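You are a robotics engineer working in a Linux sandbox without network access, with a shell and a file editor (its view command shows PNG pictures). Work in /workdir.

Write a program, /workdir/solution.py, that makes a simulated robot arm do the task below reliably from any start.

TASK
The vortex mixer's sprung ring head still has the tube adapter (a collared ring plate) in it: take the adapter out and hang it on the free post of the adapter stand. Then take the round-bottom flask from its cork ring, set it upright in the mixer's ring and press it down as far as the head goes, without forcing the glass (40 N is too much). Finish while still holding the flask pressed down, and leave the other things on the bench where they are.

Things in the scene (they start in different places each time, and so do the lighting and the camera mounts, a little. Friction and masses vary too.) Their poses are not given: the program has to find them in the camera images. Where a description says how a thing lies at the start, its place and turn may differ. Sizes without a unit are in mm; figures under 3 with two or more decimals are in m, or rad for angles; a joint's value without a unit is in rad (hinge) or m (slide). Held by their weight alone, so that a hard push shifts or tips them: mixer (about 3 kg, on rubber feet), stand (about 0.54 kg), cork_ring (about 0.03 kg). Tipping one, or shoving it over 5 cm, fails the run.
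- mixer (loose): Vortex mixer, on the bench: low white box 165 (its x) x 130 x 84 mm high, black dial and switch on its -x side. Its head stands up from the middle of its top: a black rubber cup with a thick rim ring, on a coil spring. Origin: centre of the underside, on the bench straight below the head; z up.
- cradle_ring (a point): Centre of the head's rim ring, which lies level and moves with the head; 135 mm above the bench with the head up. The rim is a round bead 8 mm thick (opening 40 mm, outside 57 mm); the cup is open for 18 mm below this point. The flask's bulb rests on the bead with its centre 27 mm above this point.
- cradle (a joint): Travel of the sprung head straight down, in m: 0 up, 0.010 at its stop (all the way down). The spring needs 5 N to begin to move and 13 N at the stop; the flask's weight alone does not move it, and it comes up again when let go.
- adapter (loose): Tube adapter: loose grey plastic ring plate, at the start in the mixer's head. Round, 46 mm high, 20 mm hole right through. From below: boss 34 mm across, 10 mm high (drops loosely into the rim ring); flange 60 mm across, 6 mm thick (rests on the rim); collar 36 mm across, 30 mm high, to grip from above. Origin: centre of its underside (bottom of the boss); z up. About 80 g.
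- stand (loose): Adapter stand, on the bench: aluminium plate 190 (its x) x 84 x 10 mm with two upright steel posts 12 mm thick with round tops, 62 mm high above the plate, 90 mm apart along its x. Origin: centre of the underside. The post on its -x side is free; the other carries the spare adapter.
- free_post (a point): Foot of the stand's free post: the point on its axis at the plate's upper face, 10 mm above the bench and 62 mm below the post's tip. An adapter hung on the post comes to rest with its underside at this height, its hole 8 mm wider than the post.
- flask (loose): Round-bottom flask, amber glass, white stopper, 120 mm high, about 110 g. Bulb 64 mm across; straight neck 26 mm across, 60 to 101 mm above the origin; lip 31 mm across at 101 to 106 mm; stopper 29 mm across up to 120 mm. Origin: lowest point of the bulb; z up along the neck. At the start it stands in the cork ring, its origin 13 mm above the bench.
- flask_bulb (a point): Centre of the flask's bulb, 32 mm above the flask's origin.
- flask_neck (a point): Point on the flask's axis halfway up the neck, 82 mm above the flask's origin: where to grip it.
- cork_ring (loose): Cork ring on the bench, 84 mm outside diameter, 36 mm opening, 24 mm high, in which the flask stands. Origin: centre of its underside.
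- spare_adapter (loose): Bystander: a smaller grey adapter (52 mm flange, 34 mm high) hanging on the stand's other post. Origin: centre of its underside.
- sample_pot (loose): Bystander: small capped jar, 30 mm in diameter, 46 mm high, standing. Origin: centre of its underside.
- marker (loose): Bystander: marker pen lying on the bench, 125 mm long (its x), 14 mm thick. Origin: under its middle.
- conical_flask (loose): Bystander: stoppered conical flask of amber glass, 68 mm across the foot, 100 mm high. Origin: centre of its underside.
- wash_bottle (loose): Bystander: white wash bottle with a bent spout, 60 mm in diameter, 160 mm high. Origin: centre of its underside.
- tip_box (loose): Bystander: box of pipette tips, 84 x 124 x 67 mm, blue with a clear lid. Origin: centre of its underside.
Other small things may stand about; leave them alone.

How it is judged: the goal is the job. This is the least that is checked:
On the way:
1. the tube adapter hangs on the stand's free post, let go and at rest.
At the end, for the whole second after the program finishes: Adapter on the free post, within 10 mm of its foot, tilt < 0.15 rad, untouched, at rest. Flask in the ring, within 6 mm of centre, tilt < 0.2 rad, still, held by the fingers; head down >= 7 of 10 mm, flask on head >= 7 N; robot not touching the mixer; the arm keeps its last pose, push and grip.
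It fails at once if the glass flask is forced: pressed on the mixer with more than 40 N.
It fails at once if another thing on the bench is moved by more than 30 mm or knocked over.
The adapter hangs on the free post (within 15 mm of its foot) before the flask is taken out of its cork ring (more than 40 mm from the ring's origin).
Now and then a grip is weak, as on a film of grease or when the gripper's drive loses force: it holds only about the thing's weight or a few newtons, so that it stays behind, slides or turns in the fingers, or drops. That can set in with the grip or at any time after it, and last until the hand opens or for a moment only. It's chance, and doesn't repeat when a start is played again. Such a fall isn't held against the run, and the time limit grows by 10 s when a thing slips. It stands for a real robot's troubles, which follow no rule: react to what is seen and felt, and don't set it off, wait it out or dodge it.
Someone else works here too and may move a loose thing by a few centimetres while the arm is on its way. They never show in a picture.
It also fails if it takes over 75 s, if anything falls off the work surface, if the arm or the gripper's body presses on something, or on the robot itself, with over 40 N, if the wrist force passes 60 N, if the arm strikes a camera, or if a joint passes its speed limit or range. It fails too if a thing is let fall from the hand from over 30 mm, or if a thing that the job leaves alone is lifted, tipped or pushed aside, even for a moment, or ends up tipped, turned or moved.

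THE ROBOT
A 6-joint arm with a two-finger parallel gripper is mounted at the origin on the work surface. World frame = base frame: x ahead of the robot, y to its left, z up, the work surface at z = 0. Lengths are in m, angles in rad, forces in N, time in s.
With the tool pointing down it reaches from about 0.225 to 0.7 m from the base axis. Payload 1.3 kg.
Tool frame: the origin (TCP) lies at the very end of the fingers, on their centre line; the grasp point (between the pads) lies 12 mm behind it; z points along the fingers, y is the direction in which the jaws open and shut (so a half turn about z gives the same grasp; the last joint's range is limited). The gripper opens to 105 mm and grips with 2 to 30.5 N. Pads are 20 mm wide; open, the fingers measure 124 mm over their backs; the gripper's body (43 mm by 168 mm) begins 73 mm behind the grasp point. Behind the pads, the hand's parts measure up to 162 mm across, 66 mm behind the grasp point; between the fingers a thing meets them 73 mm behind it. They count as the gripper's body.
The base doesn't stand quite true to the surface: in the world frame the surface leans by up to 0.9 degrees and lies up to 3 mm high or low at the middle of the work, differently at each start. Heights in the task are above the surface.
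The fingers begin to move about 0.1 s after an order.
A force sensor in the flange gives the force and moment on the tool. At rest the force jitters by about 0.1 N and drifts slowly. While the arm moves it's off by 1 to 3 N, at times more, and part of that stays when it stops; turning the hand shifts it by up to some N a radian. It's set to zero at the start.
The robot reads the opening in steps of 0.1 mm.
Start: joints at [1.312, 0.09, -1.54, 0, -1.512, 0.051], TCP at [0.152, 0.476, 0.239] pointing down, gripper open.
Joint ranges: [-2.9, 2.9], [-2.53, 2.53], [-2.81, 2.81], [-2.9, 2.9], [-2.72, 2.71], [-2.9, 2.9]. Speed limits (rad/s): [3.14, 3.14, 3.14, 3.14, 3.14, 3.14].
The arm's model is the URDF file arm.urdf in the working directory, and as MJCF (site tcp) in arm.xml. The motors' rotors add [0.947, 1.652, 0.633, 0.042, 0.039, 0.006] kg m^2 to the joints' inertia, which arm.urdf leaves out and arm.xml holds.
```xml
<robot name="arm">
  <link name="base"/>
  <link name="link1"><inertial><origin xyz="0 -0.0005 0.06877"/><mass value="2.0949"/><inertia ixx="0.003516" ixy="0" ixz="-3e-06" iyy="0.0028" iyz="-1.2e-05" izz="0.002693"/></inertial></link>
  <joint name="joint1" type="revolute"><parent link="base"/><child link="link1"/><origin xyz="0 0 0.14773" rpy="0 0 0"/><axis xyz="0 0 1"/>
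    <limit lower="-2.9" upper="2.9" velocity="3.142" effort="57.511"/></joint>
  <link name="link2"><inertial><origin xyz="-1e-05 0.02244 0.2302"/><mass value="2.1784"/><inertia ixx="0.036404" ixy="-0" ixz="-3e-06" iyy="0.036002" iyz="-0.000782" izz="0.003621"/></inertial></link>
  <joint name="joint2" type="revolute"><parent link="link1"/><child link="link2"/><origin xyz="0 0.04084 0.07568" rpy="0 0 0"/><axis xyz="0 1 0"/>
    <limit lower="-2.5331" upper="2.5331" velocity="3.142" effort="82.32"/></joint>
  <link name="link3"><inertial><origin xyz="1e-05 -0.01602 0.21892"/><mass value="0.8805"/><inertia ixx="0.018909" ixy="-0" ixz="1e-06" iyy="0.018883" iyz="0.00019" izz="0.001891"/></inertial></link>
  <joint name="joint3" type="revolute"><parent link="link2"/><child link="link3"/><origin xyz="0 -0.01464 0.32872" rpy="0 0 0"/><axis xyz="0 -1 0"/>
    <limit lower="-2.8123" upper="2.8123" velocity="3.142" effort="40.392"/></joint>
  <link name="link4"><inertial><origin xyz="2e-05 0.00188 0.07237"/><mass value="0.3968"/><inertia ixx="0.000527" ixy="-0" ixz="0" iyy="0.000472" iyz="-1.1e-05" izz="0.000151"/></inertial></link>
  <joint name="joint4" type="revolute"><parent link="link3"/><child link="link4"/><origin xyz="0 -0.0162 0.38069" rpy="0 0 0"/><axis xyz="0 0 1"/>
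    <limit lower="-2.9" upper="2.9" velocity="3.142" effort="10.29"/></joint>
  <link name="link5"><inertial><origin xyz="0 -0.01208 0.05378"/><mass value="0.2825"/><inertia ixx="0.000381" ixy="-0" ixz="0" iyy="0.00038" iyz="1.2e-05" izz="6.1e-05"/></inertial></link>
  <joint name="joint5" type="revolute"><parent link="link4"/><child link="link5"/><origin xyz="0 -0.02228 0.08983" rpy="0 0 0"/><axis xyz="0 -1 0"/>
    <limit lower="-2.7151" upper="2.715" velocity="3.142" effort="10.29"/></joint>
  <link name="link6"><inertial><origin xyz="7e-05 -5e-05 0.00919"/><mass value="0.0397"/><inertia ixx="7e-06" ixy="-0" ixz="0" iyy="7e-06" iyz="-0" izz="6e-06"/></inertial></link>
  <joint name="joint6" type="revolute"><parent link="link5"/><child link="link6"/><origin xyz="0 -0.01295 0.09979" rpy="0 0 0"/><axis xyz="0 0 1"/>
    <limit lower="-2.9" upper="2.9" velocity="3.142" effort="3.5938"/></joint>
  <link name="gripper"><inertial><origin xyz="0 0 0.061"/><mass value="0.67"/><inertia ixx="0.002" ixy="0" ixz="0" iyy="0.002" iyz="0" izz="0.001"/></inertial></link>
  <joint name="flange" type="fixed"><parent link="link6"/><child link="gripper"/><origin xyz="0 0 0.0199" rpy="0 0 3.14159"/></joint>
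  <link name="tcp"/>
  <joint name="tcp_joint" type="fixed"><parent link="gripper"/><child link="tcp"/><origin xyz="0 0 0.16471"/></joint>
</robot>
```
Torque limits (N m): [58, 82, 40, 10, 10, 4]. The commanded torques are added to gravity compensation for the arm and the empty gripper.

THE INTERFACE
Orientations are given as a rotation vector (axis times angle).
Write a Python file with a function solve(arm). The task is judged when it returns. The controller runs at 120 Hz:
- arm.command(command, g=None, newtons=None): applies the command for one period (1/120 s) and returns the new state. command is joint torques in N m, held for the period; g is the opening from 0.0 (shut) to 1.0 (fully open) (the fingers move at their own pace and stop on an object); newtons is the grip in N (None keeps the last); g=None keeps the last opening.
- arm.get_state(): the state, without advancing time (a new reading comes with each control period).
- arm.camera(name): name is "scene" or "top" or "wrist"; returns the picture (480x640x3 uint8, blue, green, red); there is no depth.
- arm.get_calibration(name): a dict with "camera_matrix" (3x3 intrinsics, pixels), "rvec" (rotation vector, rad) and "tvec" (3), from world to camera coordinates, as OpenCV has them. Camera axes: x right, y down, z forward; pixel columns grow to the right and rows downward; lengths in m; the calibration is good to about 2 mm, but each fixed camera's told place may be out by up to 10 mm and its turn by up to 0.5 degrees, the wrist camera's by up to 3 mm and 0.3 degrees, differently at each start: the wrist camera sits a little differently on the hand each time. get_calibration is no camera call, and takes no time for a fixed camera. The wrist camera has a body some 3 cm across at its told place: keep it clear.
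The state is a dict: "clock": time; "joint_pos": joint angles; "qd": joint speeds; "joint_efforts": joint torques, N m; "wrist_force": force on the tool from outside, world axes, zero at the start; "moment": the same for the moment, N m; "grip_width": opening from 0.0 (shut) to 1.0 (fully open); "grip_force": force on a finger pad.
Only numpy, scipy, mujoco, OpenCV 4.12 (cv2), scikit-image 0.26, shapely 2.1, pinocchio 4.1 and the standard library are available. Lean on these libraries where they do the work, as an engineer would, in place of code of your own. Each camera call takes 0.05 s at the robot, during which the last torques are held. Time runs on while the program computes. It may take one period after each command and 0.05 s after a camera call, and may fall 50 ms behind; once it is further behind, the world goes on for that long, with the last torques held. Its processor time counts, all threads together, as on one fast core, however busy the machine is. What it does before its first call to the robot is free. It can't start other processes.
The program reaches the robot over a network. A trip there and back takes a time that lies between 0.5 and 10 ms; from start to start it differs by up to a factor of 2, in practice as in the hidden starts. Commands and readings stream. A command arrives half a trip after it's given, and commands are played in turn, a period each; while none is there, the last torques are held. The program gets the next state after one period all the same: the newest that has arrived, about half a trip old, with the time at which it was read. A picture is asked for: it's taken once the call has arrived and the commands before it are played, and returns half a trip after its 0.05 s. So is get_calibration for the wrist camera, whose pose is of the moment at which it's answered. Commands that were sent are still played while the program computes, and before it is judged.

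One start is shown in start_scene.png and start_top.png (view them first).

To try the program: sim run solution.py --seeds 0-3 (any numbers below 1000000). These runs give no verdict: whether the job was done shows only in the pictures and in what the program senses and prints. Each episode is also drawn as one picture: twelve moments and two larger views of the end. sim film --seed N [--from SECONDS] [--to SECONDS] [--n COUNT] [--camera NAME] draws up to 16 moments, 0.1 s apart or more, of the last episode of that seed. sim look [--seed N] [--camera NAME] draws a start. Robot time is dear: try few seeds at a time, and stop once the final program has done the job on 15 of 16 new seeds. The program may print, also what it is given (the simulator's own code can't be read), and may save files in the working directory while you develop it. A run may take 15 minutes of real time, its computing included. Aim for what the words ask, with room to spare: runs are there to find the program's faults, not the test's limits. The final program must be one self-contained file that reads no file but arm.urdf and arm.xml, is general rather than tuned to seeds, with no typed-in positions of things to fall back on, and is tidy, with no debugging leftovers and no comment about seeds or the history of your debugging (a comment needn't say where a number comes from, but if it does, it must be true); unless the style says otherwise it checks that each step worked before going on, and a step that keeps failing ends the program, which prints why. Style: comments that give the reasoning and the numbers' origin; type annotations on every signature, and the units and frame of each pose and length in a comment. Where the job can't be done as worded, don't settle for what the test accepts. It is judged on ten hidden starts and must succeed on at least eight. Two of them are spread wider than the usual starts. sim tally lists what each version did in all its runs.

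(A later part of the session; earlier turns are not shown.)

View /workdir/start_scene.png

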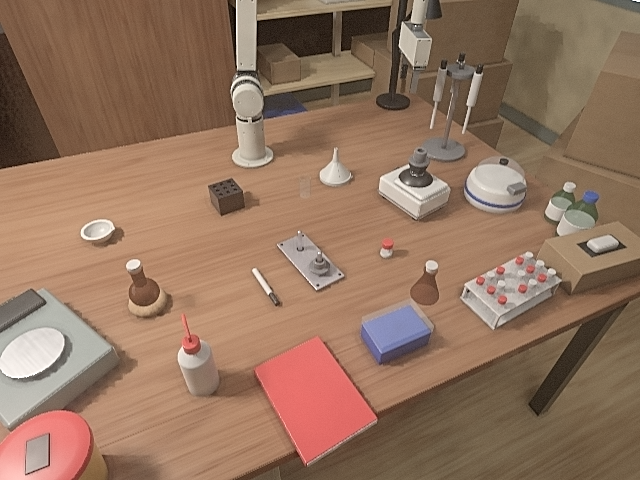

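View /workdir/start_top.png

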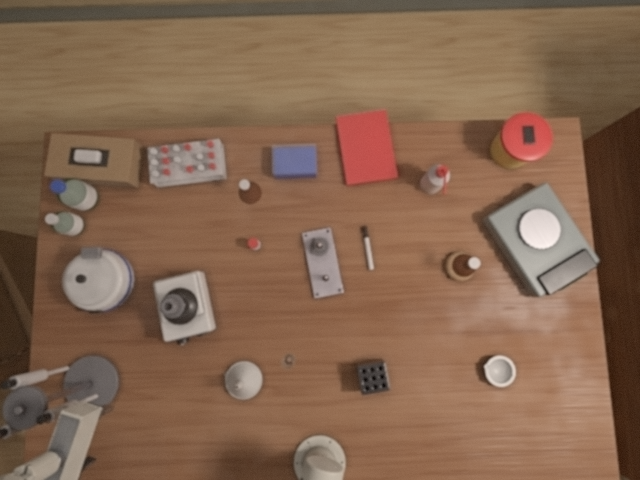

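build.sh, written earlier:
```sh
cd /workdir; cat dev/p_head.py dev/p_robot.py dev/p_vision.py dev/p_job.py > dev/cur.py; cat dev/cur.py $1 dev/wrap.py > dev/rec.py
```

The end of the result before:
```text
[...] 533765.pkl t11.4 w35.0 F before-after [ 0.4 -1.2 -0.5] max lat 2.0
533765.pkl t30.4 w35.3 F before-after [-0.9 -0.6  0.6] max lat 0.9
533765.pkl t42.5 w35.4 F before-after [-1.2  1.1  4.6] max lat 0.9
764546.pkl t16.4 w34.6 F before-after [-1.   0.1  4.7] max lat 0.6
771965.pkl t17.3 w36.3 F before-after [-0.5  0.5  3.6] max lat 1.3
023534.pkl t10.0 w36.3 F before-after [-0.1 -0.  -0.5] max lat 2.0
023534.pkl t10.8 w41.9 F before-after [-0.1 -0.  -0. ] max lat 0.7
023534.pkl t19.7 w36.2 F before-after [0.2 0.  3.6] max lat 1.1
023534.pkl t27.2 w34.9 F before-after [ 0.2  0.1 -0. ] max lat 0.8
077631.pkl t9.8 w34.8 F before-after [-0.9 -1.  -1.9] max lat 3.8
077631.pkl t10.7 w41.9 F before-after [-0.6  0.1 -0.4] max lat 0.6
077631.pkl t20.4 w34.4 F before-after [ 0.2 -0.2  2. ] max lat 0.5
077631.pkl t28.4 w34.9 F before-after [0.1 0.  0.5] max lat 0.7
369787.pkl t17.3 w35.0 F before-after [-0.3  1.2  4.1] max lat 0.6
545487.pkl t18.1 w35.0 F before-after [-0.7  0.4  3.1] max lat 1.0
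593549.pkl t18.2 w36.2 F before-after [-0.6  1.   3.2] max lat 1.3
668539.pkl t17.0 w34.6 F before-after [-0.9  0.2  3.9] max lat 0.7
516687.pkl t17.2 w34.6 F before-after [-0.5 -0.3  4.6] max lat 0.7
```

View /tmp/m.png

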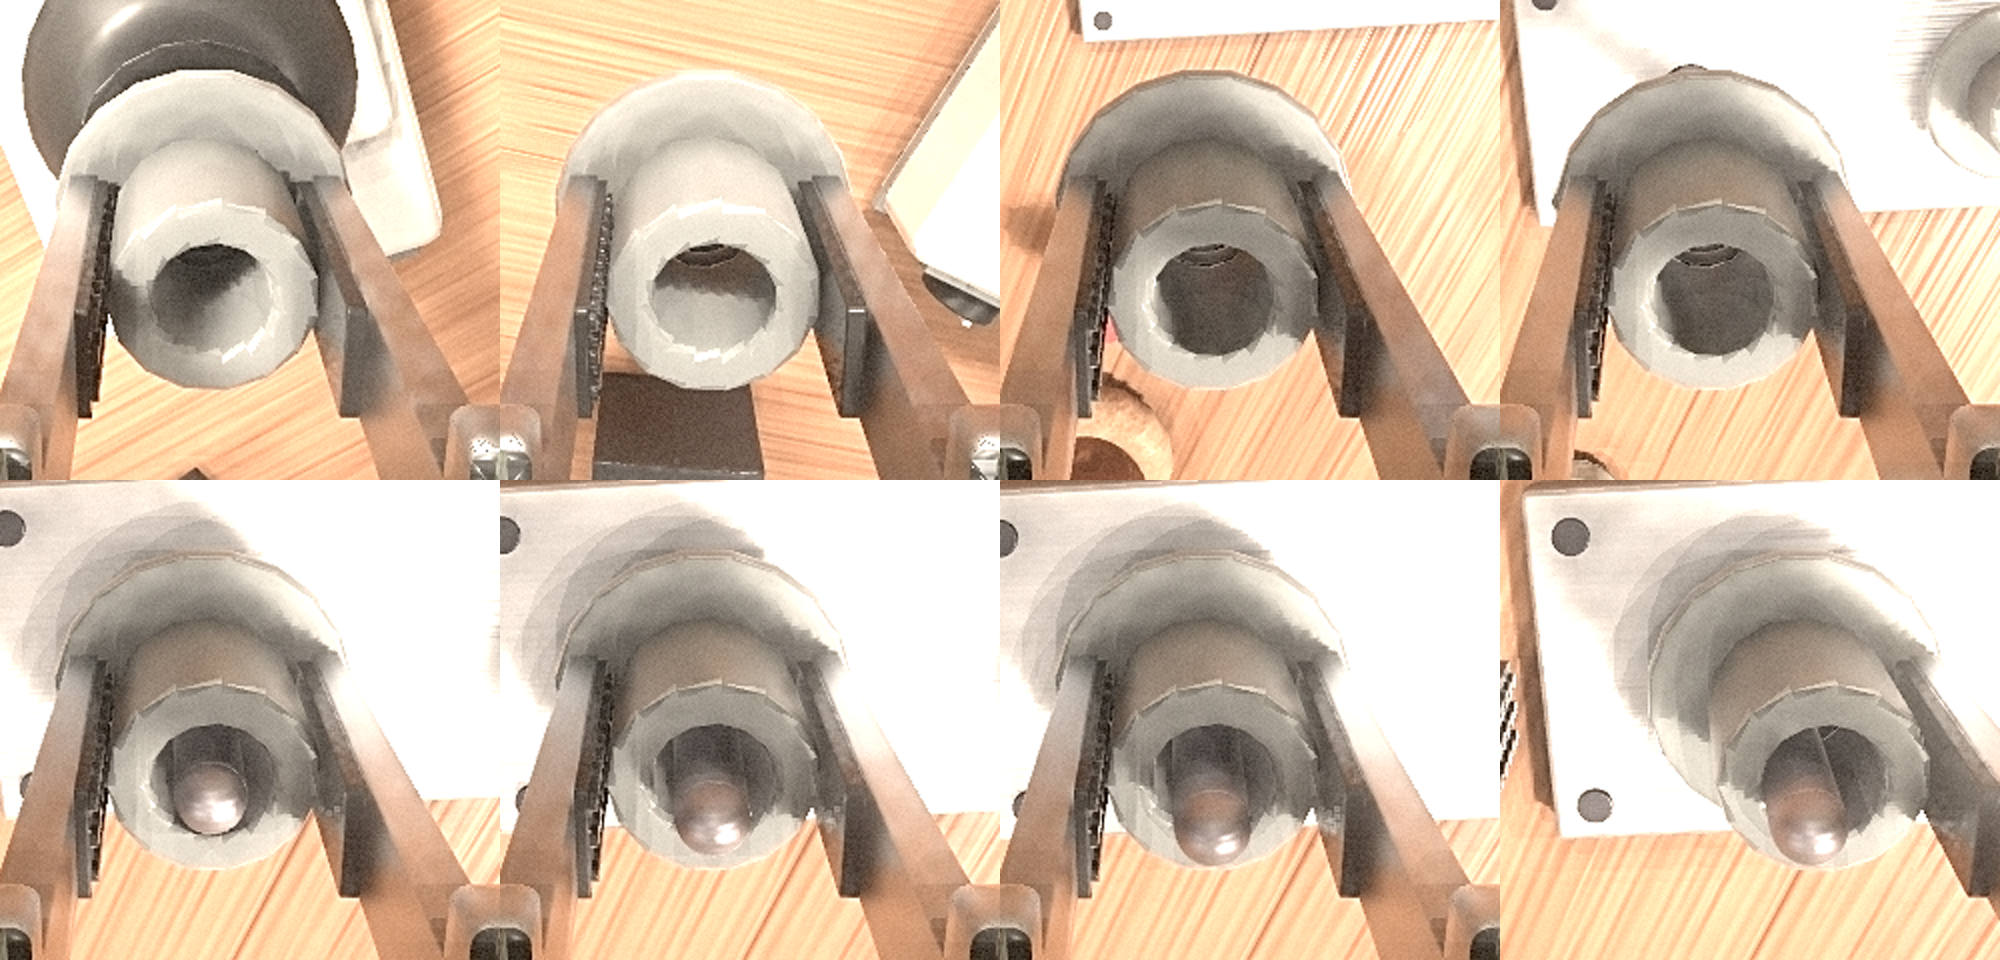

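```bash
cd /workdir && sh dev/build.sh && sim run dev/rec.py --seeds 2014 && f=$(ls -t data/r*.pkl | head -1) && python dev/pl.py $f 15.9 17.9 4; python dev/show.py $f 1 0 | grep -E "STAND|ADAPTER"; sim tally | tail -1
```

```text
seed 2014: ran (31.79 s, 1.56 s of it while the program computed)
  peaks (forces smoothed over 0.04 s; joint_speed as a share of its limit): {'wrist_N': 18.44, 'joint_speed': 0.54}
  printed:
    Pressed: 20.1 N, 10.6 mm of travel, grip 30 N, 0.6 mm off centre, tilt 0.00 rad.
    30.5 s: adapter hung up, flask held down in the mixer's head.
    saved data/r227314277.pkl
seed 2014 drawn, picture: /workdir/pics/film_58_2014.png
1 run
15.91 [442.7 331.9  38.7] [ 0.8 -0.1 -0.8] [ 0.  1. -2.] 36.2 30.0
15.94 [442.7 331.9  37.9] [ 1.  -0.2 -0.9] [ 1.  1. -2.] 36.2 30.0
15.97 [442.7 331.9  37.5] [ 0.8  0.  -1.4] [ 1.  0. -2.] 36.2 30.0
16.01 [442.7 331.9  37.3] [ 0.5  0.1 -0.2] [ 1.  0. -2.] 36.2 30.0
16.04 [442.7 331.9  37.3] [ 0.8  0.2 -0.4] [ 1.  1. -2.] 36.2 30.0
16.07 [442.7 331.9  37.3] [ 0.8  0.4 -0.1] [ 2. -0. -2.] 36.2 30.0
16.11 [442.7 331.9  37.3] [ 0.3  0.3 -0.4] [ 1.  0. -2.] 36.2 30.0
16.14 [442.7 331.9  36.4] [ 0.3  0.2 -1.4] [ 3. -2. -1.] 36.2 30.0
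16.18 [442.5 331.8  35.3] [-0.1 -0.  -0.6] [-0.  2. -1.] 36.2 30.0
16.21 [442.5 331.8  34.6] [ 0.  0. -1.] [ 1.  0. -1.] 36.2 30.0
16.24 [442.6 331.8  34. ] [ 0.2 -0.3 -1.1] [ 1.  0. -0.] 36.2 30.0
16.27 [442.6 331.9  33.4] [-0.1  0.1 -0.7] [ 1. -0.  1.] 36.2 30.0
16.31 [442.7 331.9  32.9] [-0.3 -0.   0.1] [ 2. -3.  1.] 36.2 30.0
16.34 [442.7 331.9  32.2] [0.  0.2 0.2] [ 2. -1. -1.] 36.2 30.0
16.38 [442.7 331.9  31.6] [ 0.4  0.1 -0.4] [ 1.  0. -1.] 36.2 30.0
16.41 [442.7 331.9  30.9] [ 0.6  0.5 -0.1] [ 0.  1. -2.] 36.2 30.0
16.44 [442.7 331.9  30.3] [ 0.5  0.4 -0.1] [ 1. -1. -1.] 36.2 30.0
16.48 [442.8 332.   30. ] [ 0.4 -0.3  3.1] [-2.  2. -2.] 36.2 30.0
16.51 [442.8 332.   30. ] [ 0.9 -0.4  3.4] [ 2. -3. -2.] 36.2 30.0
16.54 [442.8 332.   30. ] [ 0.7 -0.3  3.2] [ 4. -6. -3.] 36.2 30.0
16.57 [442.8 332.   30. ] [ 0.9 -0.5  3.4] [ 3. -5. -2.] 36.2 30.0
16.72 [442.8 332.   30. ] [ 0.6 -0.3  3.4] [ 3. -5. -2.] 36.2 30.0
16.75 [442.8 332.   30. ] [ 0.8 -0.3  3.3] [ 4. -5. -3.] 36.2 30.0
16.78 [442.8 332.   30. ] [ 0.6 -0.2  3.3] [ 4. -5. -2.] 36.2 30.0
16.82 [442.8 332.   30. ] [ 0.1 -0.5  3.4] [-1.  3. -1.] 36.4 6.6
16.85 [442.7 331.9  30. ] [-1.1 -0.5  3.2] [-4. 15. -1.] 39.8 1.1
16.88 [442.6 331.9  30. ] [-1.8 -0.8  5.6] [-21.  44.  -2.] 45.3 2.8
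16.92 [441.9 331.3  30.1] [-4.3 -1.5  8.1] [-15.  60.   2.] 51.9 3.7
16.95 [442.  331.4  30.2] [-2.3 -0.8  6.9] [-7. 27. -0.] 59.0 3.1
16.98 [442.  331.3  30.2] [-2.4 -1.1  7.5] [-10.  28.  -1.] 66.2 3.7
17.02 [442.  331.4  30.2] [-2.3 -1.   7.3] [-8. 22. -2.] 70.6 3.5
17.05 [442.1 331.4  30.2] [-1.6 -0.7  6.9] [-4. 20. -1.] 72.8 3.4
17.08 [442.  331.4  30.2] [-3.2 -1.9  8. ] [-15.  39.  -1.] 73.9 4.1
17.12 [442.  331.4  30.2] [-2.2 -1.4  7.2] [-10.  29.  -1.] 74.4 3.7
17.15 [442.  331.4  30.2] [-2.4 -1.1  7.7] [-11.  32.  -1.] 74.7 3.9
17.18 [442.  331.4  30.2] [-3.2 -1.4  7.7] [-13.  36.  -2.] 74.8 4.0
17.22 [442.  331.4  30.2] [-2.8 -1.3  8.2] [-12.  34.  -1.] 74.9 4.0
17.25 [442.  331.4  30.2] [-2.5 -1.6  7.7] [-9. 28. -1.] 74.9 3.8
17.28 [442.  331.4  30.2] [-1.4 -1.   5.8] [-5. 22. -0.] 75.0 2.9
17.32 [442.1 331.4  30.9] [ 1.5 -1.2 -0.3] [-0.  1. -2.] 75.0 0.0
17.35 [442.6 331.8  33.1] [ 1.4 -0.1 -1. ] [ 1.  1. -2.] 75.0 0.0
17.38 [443.1 332.2  37.4] [ 0.9 -0.3 -0.6] [ 1.  1. -3.] 75.0 0.0
17.42 [443.4 332.5  43.5] [ 0.7 -0.6 -1.4] [-1. -1. -1.] 75.0 0.0
17.45 [443.6 332.7  51.2] [ 0.3 -0.5 -1.7] [-2. -0. -2.] 75.0 0.0
17.48 [443.7 332.7  59.9] [ 0.8 -0.8 -1.4] [-0. -0. -0.] 75.0 0.0
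17.52 [443.6 332.7  69.4] [-0.7 -0.7 -0.5] [-1. -0. -0.] 75.0 0.0
17.55 [443.5 332.6  79.2] [-0.1 -0.5  0.6] [ 1. -0. -0.] 75.0 0.0
17.58 [443.4 332.6  88.6] [0.8 1.1 0.1] [ 1.  2. -3.] 75.0 0.0
17.62 [443.4 332.5  97.3] [-1.6  1.8 -1.1] [-2.  1. -0.] 75.0 0.0
17.65 [443.3 332.4 104.7] [-0.6  0.1  0.3] [-1.  1. -1.] 75.0 0.0
17.68 [443.2 332.4 110.6] [-1.4 -0.7  1.9] [ 0. -1.  0.] 75.0 0.0
17.72 [443.1 332.3 114.8] [-0.7  0.   1.8] [-0. -1.  1.] 75.0 0.0
17.75 [443.1 332.3 117.2] [-0.8 -0.   1. ] [-1. -1.  1.] 75.0 0.0
17.78 [443.  332.2 118.3] [-0.5  0.3 -0.2] [-3. -0.  1.] 75.0 0.0
17.82 [443.  332.2 118.5] [-0.3  0.4 -1.1] [-3. -1.  2.] 75.0 0.0
17.85 [443.  332.2 118.7] [ 0.3  0.1 -1.3] [-3.  0. -1.] 75.0 0.0
17.88 [443.  332.2 119.3] [ 0.7  0.1 -0.4] [-2.  1. -2.] 75.0 0.0
4 t=8.1 ADAPTER sup 0.92 [ 444.  -288.4  121.6] d [-0.4 -0.4  2.6] axis [ -2.5 -11.2] tool [ 39.8   0.5 143.6] 
5 t=9.0 ADAPTER sup 0.84 [ 443.5 -288.2  119.7] d [-0.6  0.2 -1.9] axis [-5.4 -8. ] tool [-0.3  0.3 67.9] 
6 t=9.8 ADAPTER sup 0.80 [ 443.2 -288.1  119.3] d [-0.3  0.1 -0.4] axis [-4.  -8.5] tool [-0.2 -0.1 21.7] 
7 t=10.8 ADAPTER sup 0.80 [ 442.8 -288.   138.5] d [-0.4  0.2  0.4] axis [  6.6 -16.3] tool [-0.6  0.1 21.3] 
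8 t=13.8 ADAPTER sup 0.87 [450.4 299.3 180.3] d [ 0.5 -0.8  0.2] axis [-7.3 15.9] tool [-1.3  0.2 21.4] 
8 t=13.8 STAND sup 1.00 [483.4 351.3  -1.5] d [ 3.4  6.3 -1.5] axis [0. 0.] tool [ 34.   50.5 203.3] 
9 t=14.7 ADAPTER sup 0.88 [442.9 331.2  86. ] d [ 0.3 -0.2  0.3] axis [-3.9  7.3] tool [-1.   0.3 21.3] 
9 t=14.7 STAND sup 1.00 [483.6 350.9  -1.4] d [ 0.1 -0.4  0.1] axis [0. 0.] tool [  1.1  45.6 108.6] 
10 t=16.6 ADAPTER sup 0.83 [443.7 331.3   9. ] d [ 0.5 -0.2  0.4] axis [-6.9  8.1] tool [-1.1  0.5 21. ] 
10 t=16.6 STAND sup 1.00 [483.5 350.4  -2.4] d [-0.1 -0.5 -1. ] axis [0. 0.] tool [ 1.3 44.6 32.3] 
11 t=18.0 STAND sup 0.66 [486.6 351.1  -3.1] d [ 3.   0.7 -0.8] axis [0. 0.] tool [ -0.3  47.4 122.8] 
11 t=18.0 STAND sup 1.00 [496.7 356.4  -1.2] d [-0.8 -0.   1.1] axis [0. 0.] tool [  0.7  58.8 121. ] 
11 t=18.0 ADAPTER sup 0.80 [459.4 338.9   8.6] d [ 3.4  1.9 -0.1] axis [  5.8 -20. ] tool [ -1.1  17.6 111.1] 
version 18, dev/rec.py: 1 runs, on seeds 2014; peak wrist force 18 N, highest fall 0 mm, largest shift of a thing to be left alone 13 mm
```

```bash
cd /workdir && PYTHONPATH=dev python - <<'E'
from ed import *
sub(J,'''        origin = (self.robot.tool @ self.in_hand).p
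''','''        # A studded pad that still bears down on it would drag it along as the jaws part,
        # so the few newtons of the touch-down are taken off first, by rising 2 mm.
        self.robot.shift(0.002 * UP)
        origin = (self.robot.tool @ self.in_hand).p
''')
E
sh dev/build.sh && sim run dev/rec.py --seeds 2014 && f=$(ls -t data/r*.pkl | head -1) && python dev/pl.py $f 16.4 17.7 5; python dev/show.py $f 1 0 | grep -E "STAND|ADAPTER" | tail -4; sim tally | tail -1
```

```text
seed 2014: ran (31.77 s, 1.44 s of it while the program computed)
  peaks (forces smoothed over 0.04 s; joint_speed as a share of its limit): {'wrist_N': 19.27, 'joint_speed': 0.54}
  printed:
    Pressed: 20.3 N, 10.6 mm of travel, grip 30 N, 0.6 mm off centre, tilt 0.00 rad.
    30.5 s: adapter hung up, flask held down in the mixer's head.
    saved data/r227454198.pkl
seed 2014 drawn, picture: /workdir/pics/film_59_2014.png
1 run
16.41 [442.6 332.1  31.6] [0.6 0.5 0. ] [ 1.  0. -2.] 34.4 30.0
16.45 [442.6 332.1  30.9] [ 0.2 -0.1  2.7] [-2.  5. -2.] 34.4 30.0
16.49 [442.7 332.1  30.7] [-0.1 -0.6  3.8] [-4.  6. -2.] 34.4 30.0
16.53 [442.7 332.1  30.7] [ 0.4 -0.4  3.6] [-1.  0. -2.] 34.4 30.0
16.57 [442.7 332.1  30.7] [ 0.6 -0.5  3.4] [-1.  1. -2.] 34.4 30.0
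16.73 [442.7 332.1  30.7] [ 0.4 -0.5  3.4] [-1.  2. -2.] 34.4 30.0
16.77 [442.6 332.1  30.8] [ 0.4 -0.1 -0.3] [ 2.  2. -3.] 34.4 30.0
16.81 [442.6 332.1  31.2] [ 0.6  0.4 -0.2] [ 2. -0. -1.] 34.4 30.0
16.85 [442.6 332.1  31.8] [0.1 0.4 0.1] [ 1. -0. -1.] 34.4 30.0
16.89 [442.6 332.1  32.1] [ 0.1  0.2 -0.5] [ 0. -1.  0.] 34.4 30.0
16.93 [442.6 332.1  32. ] [ 0.3  0.3 -0.8] [-0.  1. -0.] 34.4 30.0
16.98 [442.6 332.1  32.1] [ 0.3  0.5 -0.4] [ 1. -1. -1.] 34.4 30.0
17.02 [442.6 332.1  32. ] [ 0.1  0.3 -0.8] [-1.  1. -1.] 34.4 30.0
17.06 [442.7 332.2  32.2] [-0.1  0.5 -0.1] [-0. -0.  0.] 36.9 0.0
17.10 [442.8 332.3  32.6] [0.7 0.4 0.4] [-1. -1. -1.] 43.7 0.0
17.14 [442.7 332.2  32.4] [ 0.4  0.2 -0.4] [-1.  1. -2.] 51.9 0.0
17.18 [442.7 332.2  32.6] [ 0.3  0.2 -0.2] [ 1. -0. -2.] 60.9 0.0
17.23 [442.7 332.1  32.5] [ 0.4 -0.4 -0.3] [-1.  1. -0.] 68.8 0.0
17.27 [442.7 332.2  32.6] [ 0.5 -0.4  0.3] [ 1. -1. -1.] 72.4 0.0
17.31 [442.7 332.2  32.5] [ 0.4 -0.5  0.1] [-0.  1. -1.] 74.0 0.0
17.35 [442.7 332.2  32.5] [ 0.5 -0.1  0.5] [ 2.  0. -1.] 74.5 0.0
17.39 [442.7 332.2  32.5] [ 0.6 -0.2  0.2] [ 1.  1. -1.] 74.8 0.0
17.43 [442.7 332.2  32.5] [ 0.6 -0.1  0.5] [ 2.  0. -1.] 74.9 0.0
17.48 [442.7 332.2  32.5] [ 0.2 -0.   0.4] [ 2. -0. -2.] 75.0 0.0
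17.52 [442.7 332.2  32.9] [ 0.1 -0.2 -0.9] [ 1. -0. -1.] 75.0 0.0
17.56 [442.7 332.2  35.5] [-0.1  0.2 -1.3] [ 1.  0. -0.] 75.0 0.0
17.60 [442.7 332.2  40.9] [ 0.1  0.7 -2.5] [-1.  1. -1.] 75.0 0.0
17.64 [442.7 332.2  48.9] [-0.8  1.  -1.7] [ 0.  1. -1.] 75.0 0.0
17.68 [442.7 332.2  59. ] [-1.8 -1.   0.2] [ 0. -1.  1.] 75.0 0.0
10 t=16.6 ADAPTER sup 0.84 [443.7 331.1   8.7] d [ 0.7 -0.4 -0.1] axis [-10.7   4.2] tool [-1.5  0.7 22.1] 
10 t=16.6 STAND sup 1.00 [483.5 350.4  -2.3] d [-0.1 -0.5 -1. ] axis [0. 0.] tool [ 1.2 44.8 33. ] 
11 t=18.2 STAND sup 1.00 [483.7 351.1  -1.5] d [0.2 0.8 0.8] axis [0. 0.] tool [  1.   44.9 124.1] 
11 t=18.2 ADAPTER sup 0.81 [442.4 331.8   8.4] d [-0.7 -0.  -0. ] axis [ 10.3 -10.6] tool [ -1.1  -0.6 114.1] 
version 19, dev/rec.py: 1 runs, on seeds 2014; peak wrist force 19 N, highest fall 0 mm, largest shift of a thing to be left alone 0 mm
```

```bash
cd /workdir && python dev/lint.py && cp dev/cur.py solution.py && sim run solution.py --seeds 3000-3003 | grep -v -e drawn -e printed; sim tally | tail -1
```

```text
nodoc __init__; nodoc __init__; 
unused ['annotations', 'disableflags', '__matmul__']
1539
seed 3000: ran (30.09 s, 1.31 s of it while the program computed)
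  peaks (forces smoothed over 0.04 s; joint_speed as a share of its limit): {'wrist_N': 20.57, 'joint_speed': 0.54}
    Pressed: 19.3 N, 11.3 mm of travel, grip 30 N, 0.7 mm off centre, tilt 0.05 rad.
    28.8 s: adapter hung up, flask held down in the mixer's head.
seed 3001: ran (33.42 s, 3.89 s of it while the program computed)
  peaks (forces smoothed over 0.04 s; joint_speed as a share of its limit): {'wrist_N': 19.05, 'joint_speed': 0.54}
    Pressed: 19.6 N, 10.8 mm of travel, grip 30 N, 0.8 mm off centre, tilt 0.00 rad.
    32.1 s: adapter hung up, flask held down in the mixer's head.
seed 3002: ran (43.38 s, 1.85 s of it while the program computed)
  peaks (forces smoothed over 0.04 s; joint_speed as a share of its limit): {'wrist_N': 18.74, 'joint_speed': 0.54}
    11.4 s, move_adapter: a weak grip on the adapter: 13 N, and it slid by 0 mm
    30.6 s, move_flask: a weak grip on the flask: 15 N, and it slid by 0 mm
    Pressed: 20.9 N, 10.7 mm of travel, grip 30 N, 1.5 mm off centre, tilt 0.00 rad.
    42.1 s: adapter hung up, flask held down in the mixer's head.
seed 3003: ran (34.1 s, 1.37 s of it while the program computed)
  peaks (forces smoothed over 0.04 s; joint_speed as a share of its limit): {'wrist_N': 19.03, 'joint_speed': 0.55}
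    Pressed: 20.6 N, 10.7 mm of travel, grip 30 N, 0.5 mm off centre, tilt 0.00 rad.
    32.8 s: adapter hung up, flask held down in the mixer's head.
4 run
version 20, solution.py as it stands: 4 runs, on seeds 3000-3003; peak wrist force 21 N, highest fall 0 mm, largest shift of a thing to be left alone 0 mm
```

```bash
cd /workdir && python - <<'E'
import pickle,glob,numpy as np
np.set_printoptions(precision=1,suppress=True,linewidth=200)
for fn in sorted(glob.glob('data/r2*.pkl')):
    try: R=pickle.load(open(fn,'rb'))
    except Exception: continue
    L=np.array(R['log']); w=L[:,25]*105; F=L[:,26]
    held=(w>24)&(w<37)&(F>0.3); e=np.flatnonzero(np.diff(np.r_[0,held,0].astype(int)))
    for a,b in zip(e[::2],e[1::2]):
        if b-a<60: continue
        low=np.flatnonzero(F[a+25:b-6]<26)+a+25
        if len(low): print(fn[-10:],'hold %.1f-%.1f'%(L[a,0],L[b-1,0]),'low from %.2f to %.2f n=%d'%(L[low[0],0],L[low[-1],0],len(low)),F[low[0]-2:low[-1]+3][::max(1,len(low)//14)])
E
```

```text
094904.pkl hold 9.6-16.8 low from 9.78 to 16.71 n=805 [25. 25. 25. 25. 25. 25. 25. 25. 25. 25. 25. 25. 25. 25. 25.]
724229.pkl hold 9.8-16.1 low from 10.03 to 16.10 n=662 [27.3 21.9 21.9 21.9 21.9 21.9 21.9 21.9 21.9 21.9 21.9 21.9 21.9 21.9 21.9]
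750371.pkl hold 49.4-57.6 low from 53.84 to 57.48 n=422 [30.   2.   2.2  2.9  3.7  4.3  4.6  4.9  5.1  5.2  5.2  4.9  4.2  3.7  2.5]
951538.pkl hold 20.9-23.1 low from 21.11 to 23.04 n=225 [26.9 21.  21.  21.  21.  21.  21.  21.  21.  21.  21.  21.  21.  21.  21. ]
962631.pkl hold 32.3-41.6 low from 34.32 to 34.45 n=17 [30.  30.  22.5 17.2 14.3 12.6 11.5 10.8 10.4 10.   9.8  9.7  9.6  9.5  9.4  9.4  9.4  9.4  9.4 30.2 30.1]
033864.pkl hold 11.2-17.5 low from 11.36 to 17.48 n=652 [27.2 22.4 22.4 22.4 22.4 22.4 22.4 22.4 22.4 22.4 22.4 22.4 22.4 22.4 22.4]
469987.pkl hold 20.0-26.9 low from 21.77 to 21.83 n=9 [30.  31.9 22.5 16.9 12.7  9.5  7.5  6.4  5.7  5.3  5.  30.  30. ]
077631.pkl hold 32.6-37.6 low from 32.79 to 37.60 n=480 [25.4 21.7 21.7 21.7 21.7 21.7 21.7 21.7 21.7 21.7 21.7 21.7 21.7 21.7 21.7]
668539.pkl hold 24.3-34.2 low from 32.06 to 32.06 n=1 [30.  29.9  6.2 29.9 29.3]
516687.pkl hold 24.3-33.8 low from 30.52 to 33.66 n=321 [30.   2.   2.   2.   2.5  3.1  4.   4.4  4.6  4.5  4.5  4.4  4.1  3.6  3. ]
```

```bash
cd /workdir && sim run solution.py --seeds 3004-3009 | grep -v -e drawn -e printed; sim tally | tail -1
```

```text
seed 3004: ran (28.56 s, 1.49 s of it while the program computed)
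  peaks (forces smoothed over 0.04 s; joint_speed as a share of its limit): {'wrist_N': 20.44, 'joint_speed': 0.54}
    Pressed: 21.3 N, 10.8 mm of travel, grip 30 N, 0.2 mm off centre, tilt 0.03 rad.
    27.2 s: adapter hung up, flask held down in the mixer's head.
seed 3005: ran (33.26 s, 1.82 s of it while the program computed)
  peaks (forces smoothed over 0.04 s; joint_speed as a share of its limit): {'wrist_N': 19.93, 'joint_speed': 0.54}
    Pressed: 20.4 N, 10.6 mm of travel, grip 30 N, 1.0 mm off centre, tilt 0.00 rad.
    31.9 s: adapter hung up, flask held down in the mixer's head.
seed 3006: ran (28.91 s, 1.54 s of it while the program computed)
  peaks (forces smoothed over 0.04 s; joint_speed as a share of its limit): {'wrist_N': 19.22, 'joint_speed': 0.54}
    Pressed: 20.9 N, 10.5 mm of travel, grip 30 N, 0.1 mm off centre, tilt 0.00 rad.
    27.6 s: adapter hung up, flask held down in the mixer's head.
seed 3007: ran (32.5 s, 1.65 s of it while the program computed)
  peaks (forces smoothed over 0.04 s; joint_speed as a share of its limit): {'wrist_N': 20.21, 'joint_speed': 0.54}
    Pressed: 20.7 N, 10.8 mm of travel, grip 30 N, 0.1 mm off centre, tilt 0.03 rad.
    31.2 s: adapter hung up, flask held down in the mixer's head.
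seed 3008: ran (31.66 s, 1.59 s of it while the program computed)
  peaks (forces smoothed over 0.04 s; joint_speed as a share of its limit): {'wrist_N': 19.98, 'joint_speed': 0.54}
    Pressed: 21.4 N, 10.8 mm of travel, grip 30 N, 1.3 mm off centre, tilt 0.00 rad.
    30.4 s: adapter hung up, flask held down in the mixer's head.
seed 3009: ran (29.86 s, 1.42 s of it while the program computed)
  peaks (forces smoothed over 0.04 s; joint_speed as a share of its limit): {'wrist_N': 18.36, 'joint_speed': 0.54}
    Pressed: 20.4 N, 10.6 mm of travel, grip 30 N, 0.6 mm off centre, tilt 0.00 rad.
    28.6 s: adapter hung up, flask held down in the mixer's head.
6 run
version 20, solution.py as it stands: 10 runs, on seeds 3000-3009; peak wrist force 21 N, highest fall 0 mm, largest shift of a thing to be left alone 0 mm
```

```bash
cd /workdir && sim run solution.py --seeds 3010-3015 | grep -v -e drawn -e printed; sim tally; python - <<'E'
import cv2,glob,numpy as np
T=[]
for k in range(3000,3016):
    im=cv2.imread(glob.glob(f'pics/film_*_{k}.png')[0])[-450:]; im=cv2.resize(im,(660,248),interpolation=cv2.INTER_AREA); cv2.putText(im,str(k),(90,20),0,.6,(0,255,255),2); T.append(im)
T+=[T[0]*0]*2
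cv2.imwrite('/tmp/m.png',np.vstack([np.hstack(T[i:i+3]) for i in range(0,18,3)]))
E
```

View /tmp/m.png

```text
seed 3010: ran (31.15 s, 1.5 s of it while the program computed)
  peaks (forces smoothed over 0.04 s; joint_speed as a share of its limit): {'wrist_N': 19.97, 'joint_speed': 0.54}
    Pressed: 21.0 N, 10.7 mm of travel, grip 30 N, 0.4 mm off centre, tilt 0.00 rad.
    29.8 s: adapter hung up, flask held down in the mixer's head.
seed 3011: ran (30.79 s, 1.35 s of it while the program computed)
  peaks (forces smoothed over 0.04 s; joint_speed as a share of its limit): {'wrist_N': 20.49, 'joint_speed': 0.54}
    Pressed: 20.9 N, 10.7 mm of travel, grip 30 N, 1.5 mm off centre, tilt 0.00 rad.
    29.5 s: adapter hung up, flask held down in the mixer's head.
seed 3012: ran (32.03 s, 1.18 s of it while the program computed)
  peaks (forces smoothed over 0.04 s; joint_speed as a share of its limit): {'wrist_N': 19.48, 'joint_speed': 0.54}
    Pressed: 20.2 N, 10.6 mm of travel, grip 30 N, 1.8 mm off centre, tilt 0.00 rad.
    30.7 s: adapter hung up, flask held down in the mixer's head.
seed 3013: ran (32.57 s, 1.69 s of it while the program computed)
  peaks (forces smoothed over 0.04 s; joint_speed as a share of its limit): {'wrist_N': 19.63, 'joint_speed': 0.54}
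    Pressed: 20.5 N, 11.1 mm of travel, grip 30 N, 0.9 mm off centre, tilt 0.04 rad.
    31.3 s: adapter hung up, flask held down in the mixer's head.
seed 3014: ran (31.07 s, 1.73 s of it while the program computed)
  peaks (forces smoothed over 0.04 s; joint_speed as a share of its limit): {'wrist_N': 19.69, 'joint_speed': 0.54}
    Pressed: 18.5 N, 10.8 mm of travel, grip 30 N, 0.7 mm off centre, tilt 0.03 rad.
    29.8 s: adapter hung up, flask held down in the mixer's head.
seed 3015: ran (38.08 s, 1.77 s of it while the program computed)
  peaks (forces smoothed over 0.04 s; joint_speed as a share of its limit): {'wrist_N': 19.75, 'joint_speed': 0.54}
    12.2 s, move_adapter: a weak grip on the adapter: 12 N, and it slid by 0 mm
    Pressed: 20.0 N, 10.6 mm of travel, grip 30 N, 0.8 mm off centre, tilt 0.00 rad.
    36.8 s: adapter hung up, flask held down in the mixer's head.
6 run
versions 1-8: 22 runs
version 9, dev/rec.py: 2 runs, on seeds 60,111; peak wrist force 19 N, highest fall 0 mm, largest shift of a thing to be left alone 0 mm
version 10, dev/rec.py: 4 runs, on seeds 12-15; peak wrist force 19 N, highest fall 146 mm, largest shift of a thing to be left alone 8 mm
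version 11, dev/rec.py: 2 runs, on seeds 13,16; peak wrist force 20 N, highest fall 142 mm, largest shift of a thing to be left alone 99 mm
version 12, dev/rec.py: 2 runs, on seeds 17-18; peak wrist force 20 N, highest fall 4 mm, largest shift of a thing to be left alone 1 mm
version 13, solution.py: 4 runs, on seeds 1000-1003; peak wrist force 20 N, highest fall 0 mm, largest shift of a thing to be left alone 0 mm
version 14, dev/rec.py: 1 runs, on seeds 1002; peak wrist force 19 N, highest fall 0 mm, largest shift of a thing to be left alone 0 mm
version 15, dev/rec.py: 3 runs, on seeds 19-21; peak wrist force 20 N, highest fall 0 mm, largest shift of a thing to be left alone 0 mm
version 16, dev/rec.py: 1 runs, on seeds 19; peak wrist force 20 N, highest fall 0 mm, largest shift of a thing to be left alone 0 mm
version 17, solution.py: 16 runs, on seeds 2000-2015; peak wrist force 20 N, highest fall 0 mm, largest shift of a thing to be left alone 14 mm
version 18, dev/rec.py: 1 runs, on seeds 2014; peak wrist force 18 N, highest fall 0 mm, largest shift of a thing to be left alone 13 mm
version 19, dev/rec.py: 1 runs, on seeds 2014; peak wrist force 19 N, highest fall 0 mm, largest shift of a thing to be left alone 0 mm
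version 20, solution.py as it stands: 16 runs, on seeds 3000-3015; peak wrist force 21 N, highest fall 0 mm, largest shift of a thing to be left alone 0 mm
```

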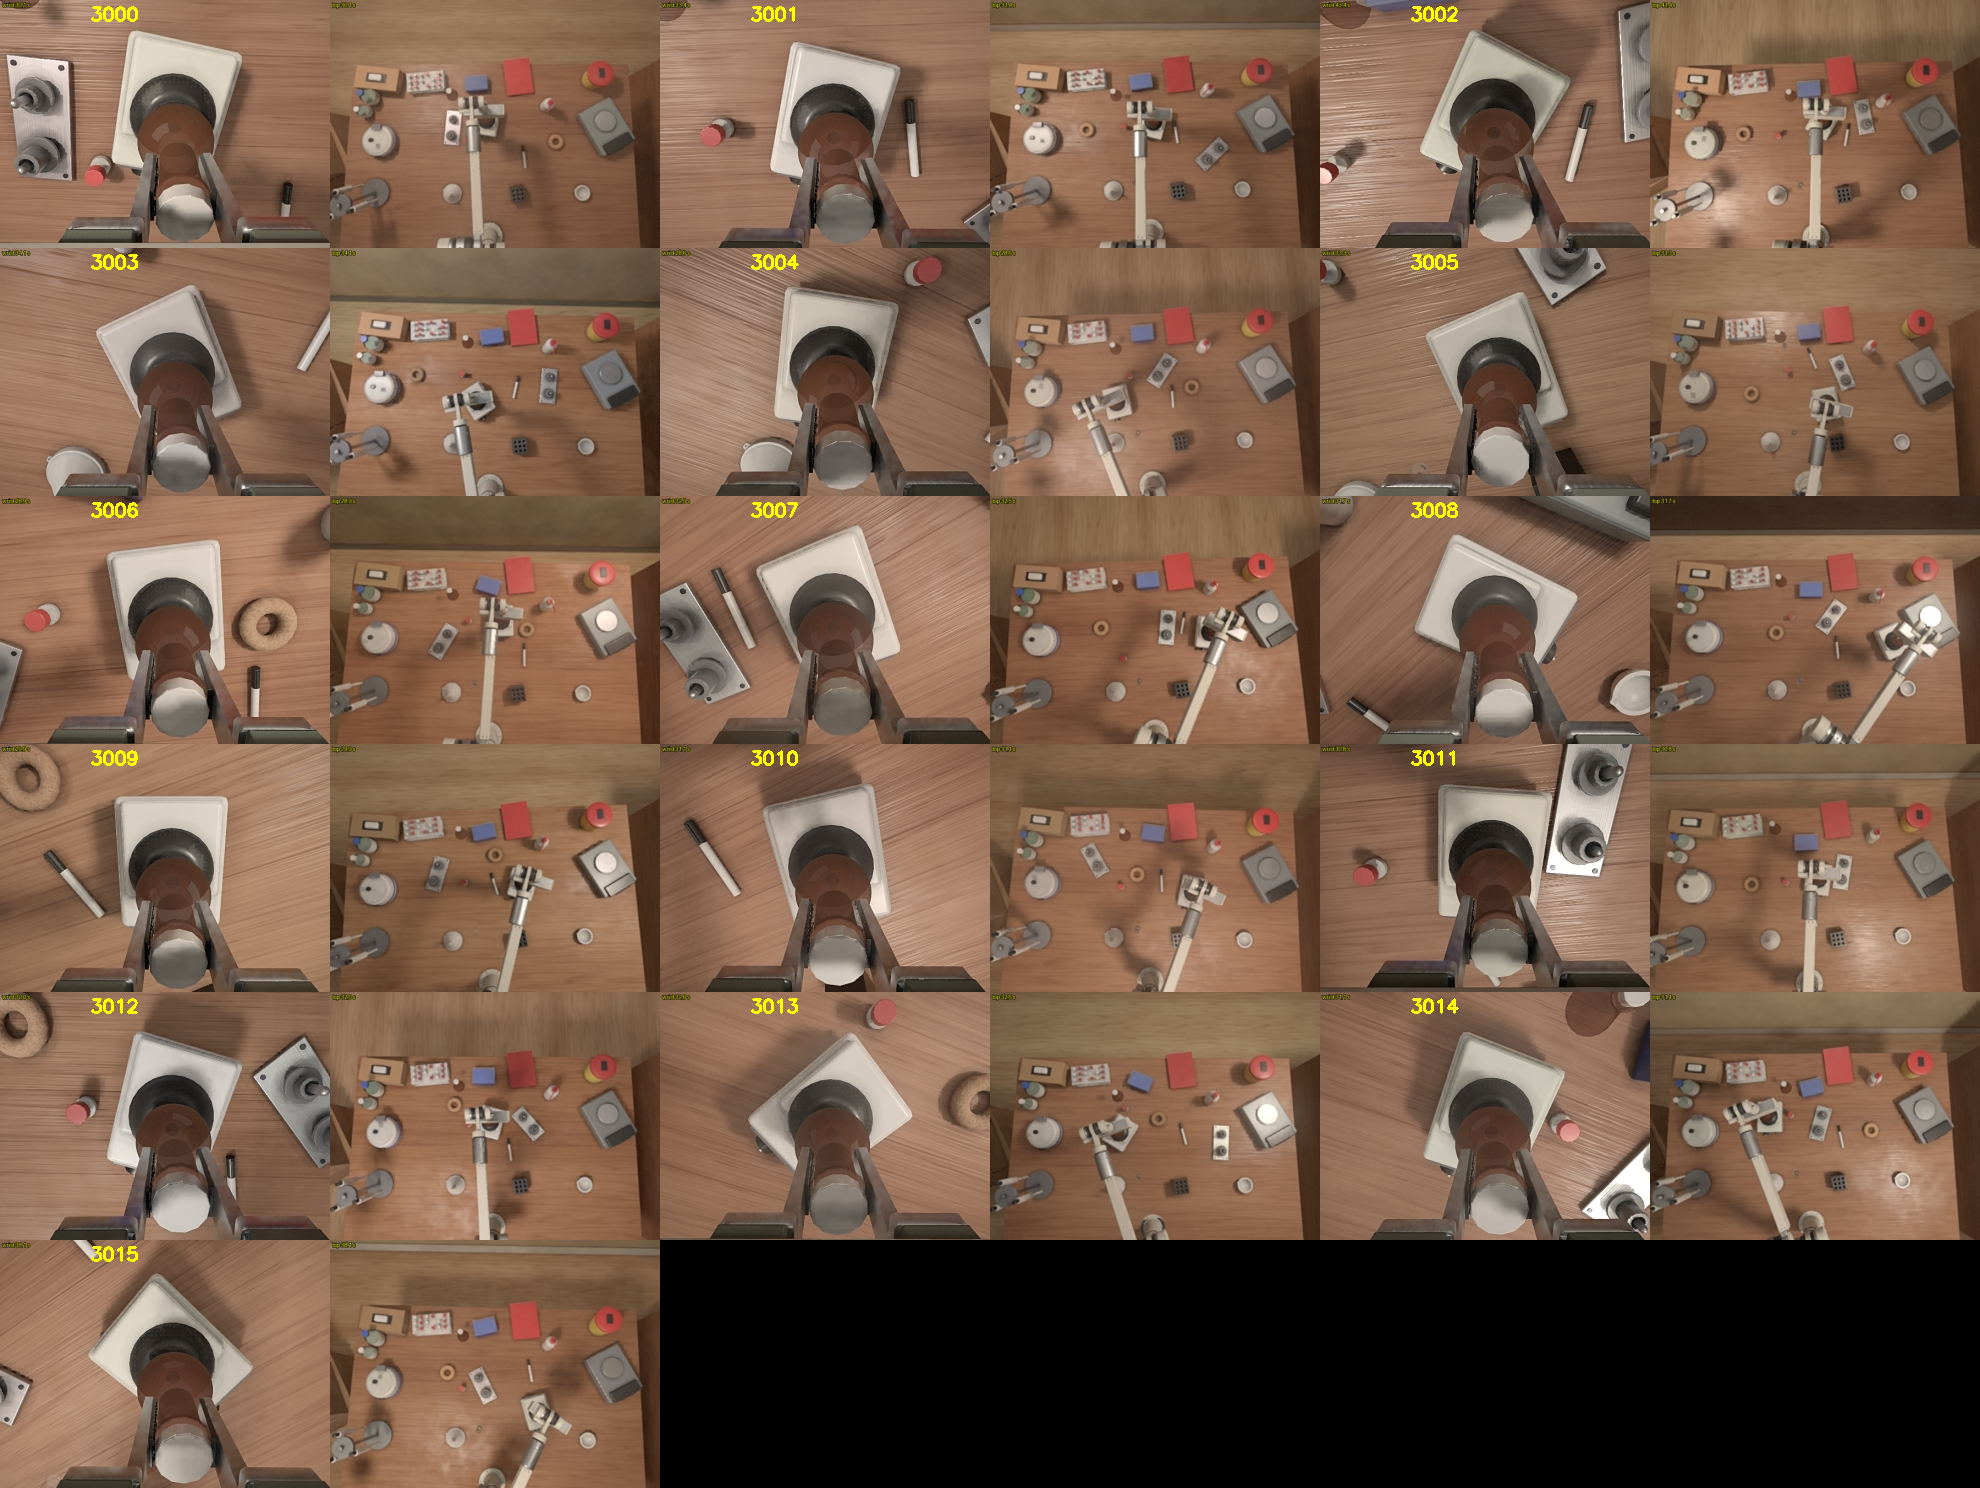

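```bash
cd /workdir && cmp solution.py dev/cur.py && grep -n -i -E "seed|debug|pickle|open\(|imwrite|inject|TODO" solution.py; grep -n -E "^(import|from) |from_xml|print\(" solution.py; wc -l solution.py
```

```text
14:from __future__ import annotations
16:from collections.abc import Callable, Iterator, Sequence
17:from contextlib import suppress
18:from dataclasses import dataclass, replace
19:from typing import Any
21:import cv2
22:import mujoco
23:import numpy as np
24:from scipy.interpolate import CubicSpline
25:from scipy.linalg import block_diag
26:from scipy.ndimage import map_coordinates
27:from scipy.optimize import least_squares
28:from scipy.spatial.transform import Rotation
168:        self.model = mujoco.MjModel.from_xml_path("arm.xml")
981:                    print(f"{self.robot.clock:.1f} s, {step.__name__}: {reason}")
983:                print(f"Giving up: {step.__name__} failed {ATTEMPTS} times, last because {reason}.")
986:        print(f"{self.robot.clock:.1f} s: adapter hung up, flask held down in the mixer's head.")
1523:            print(f"Pressed: {report}.")
1538 solution.py
```

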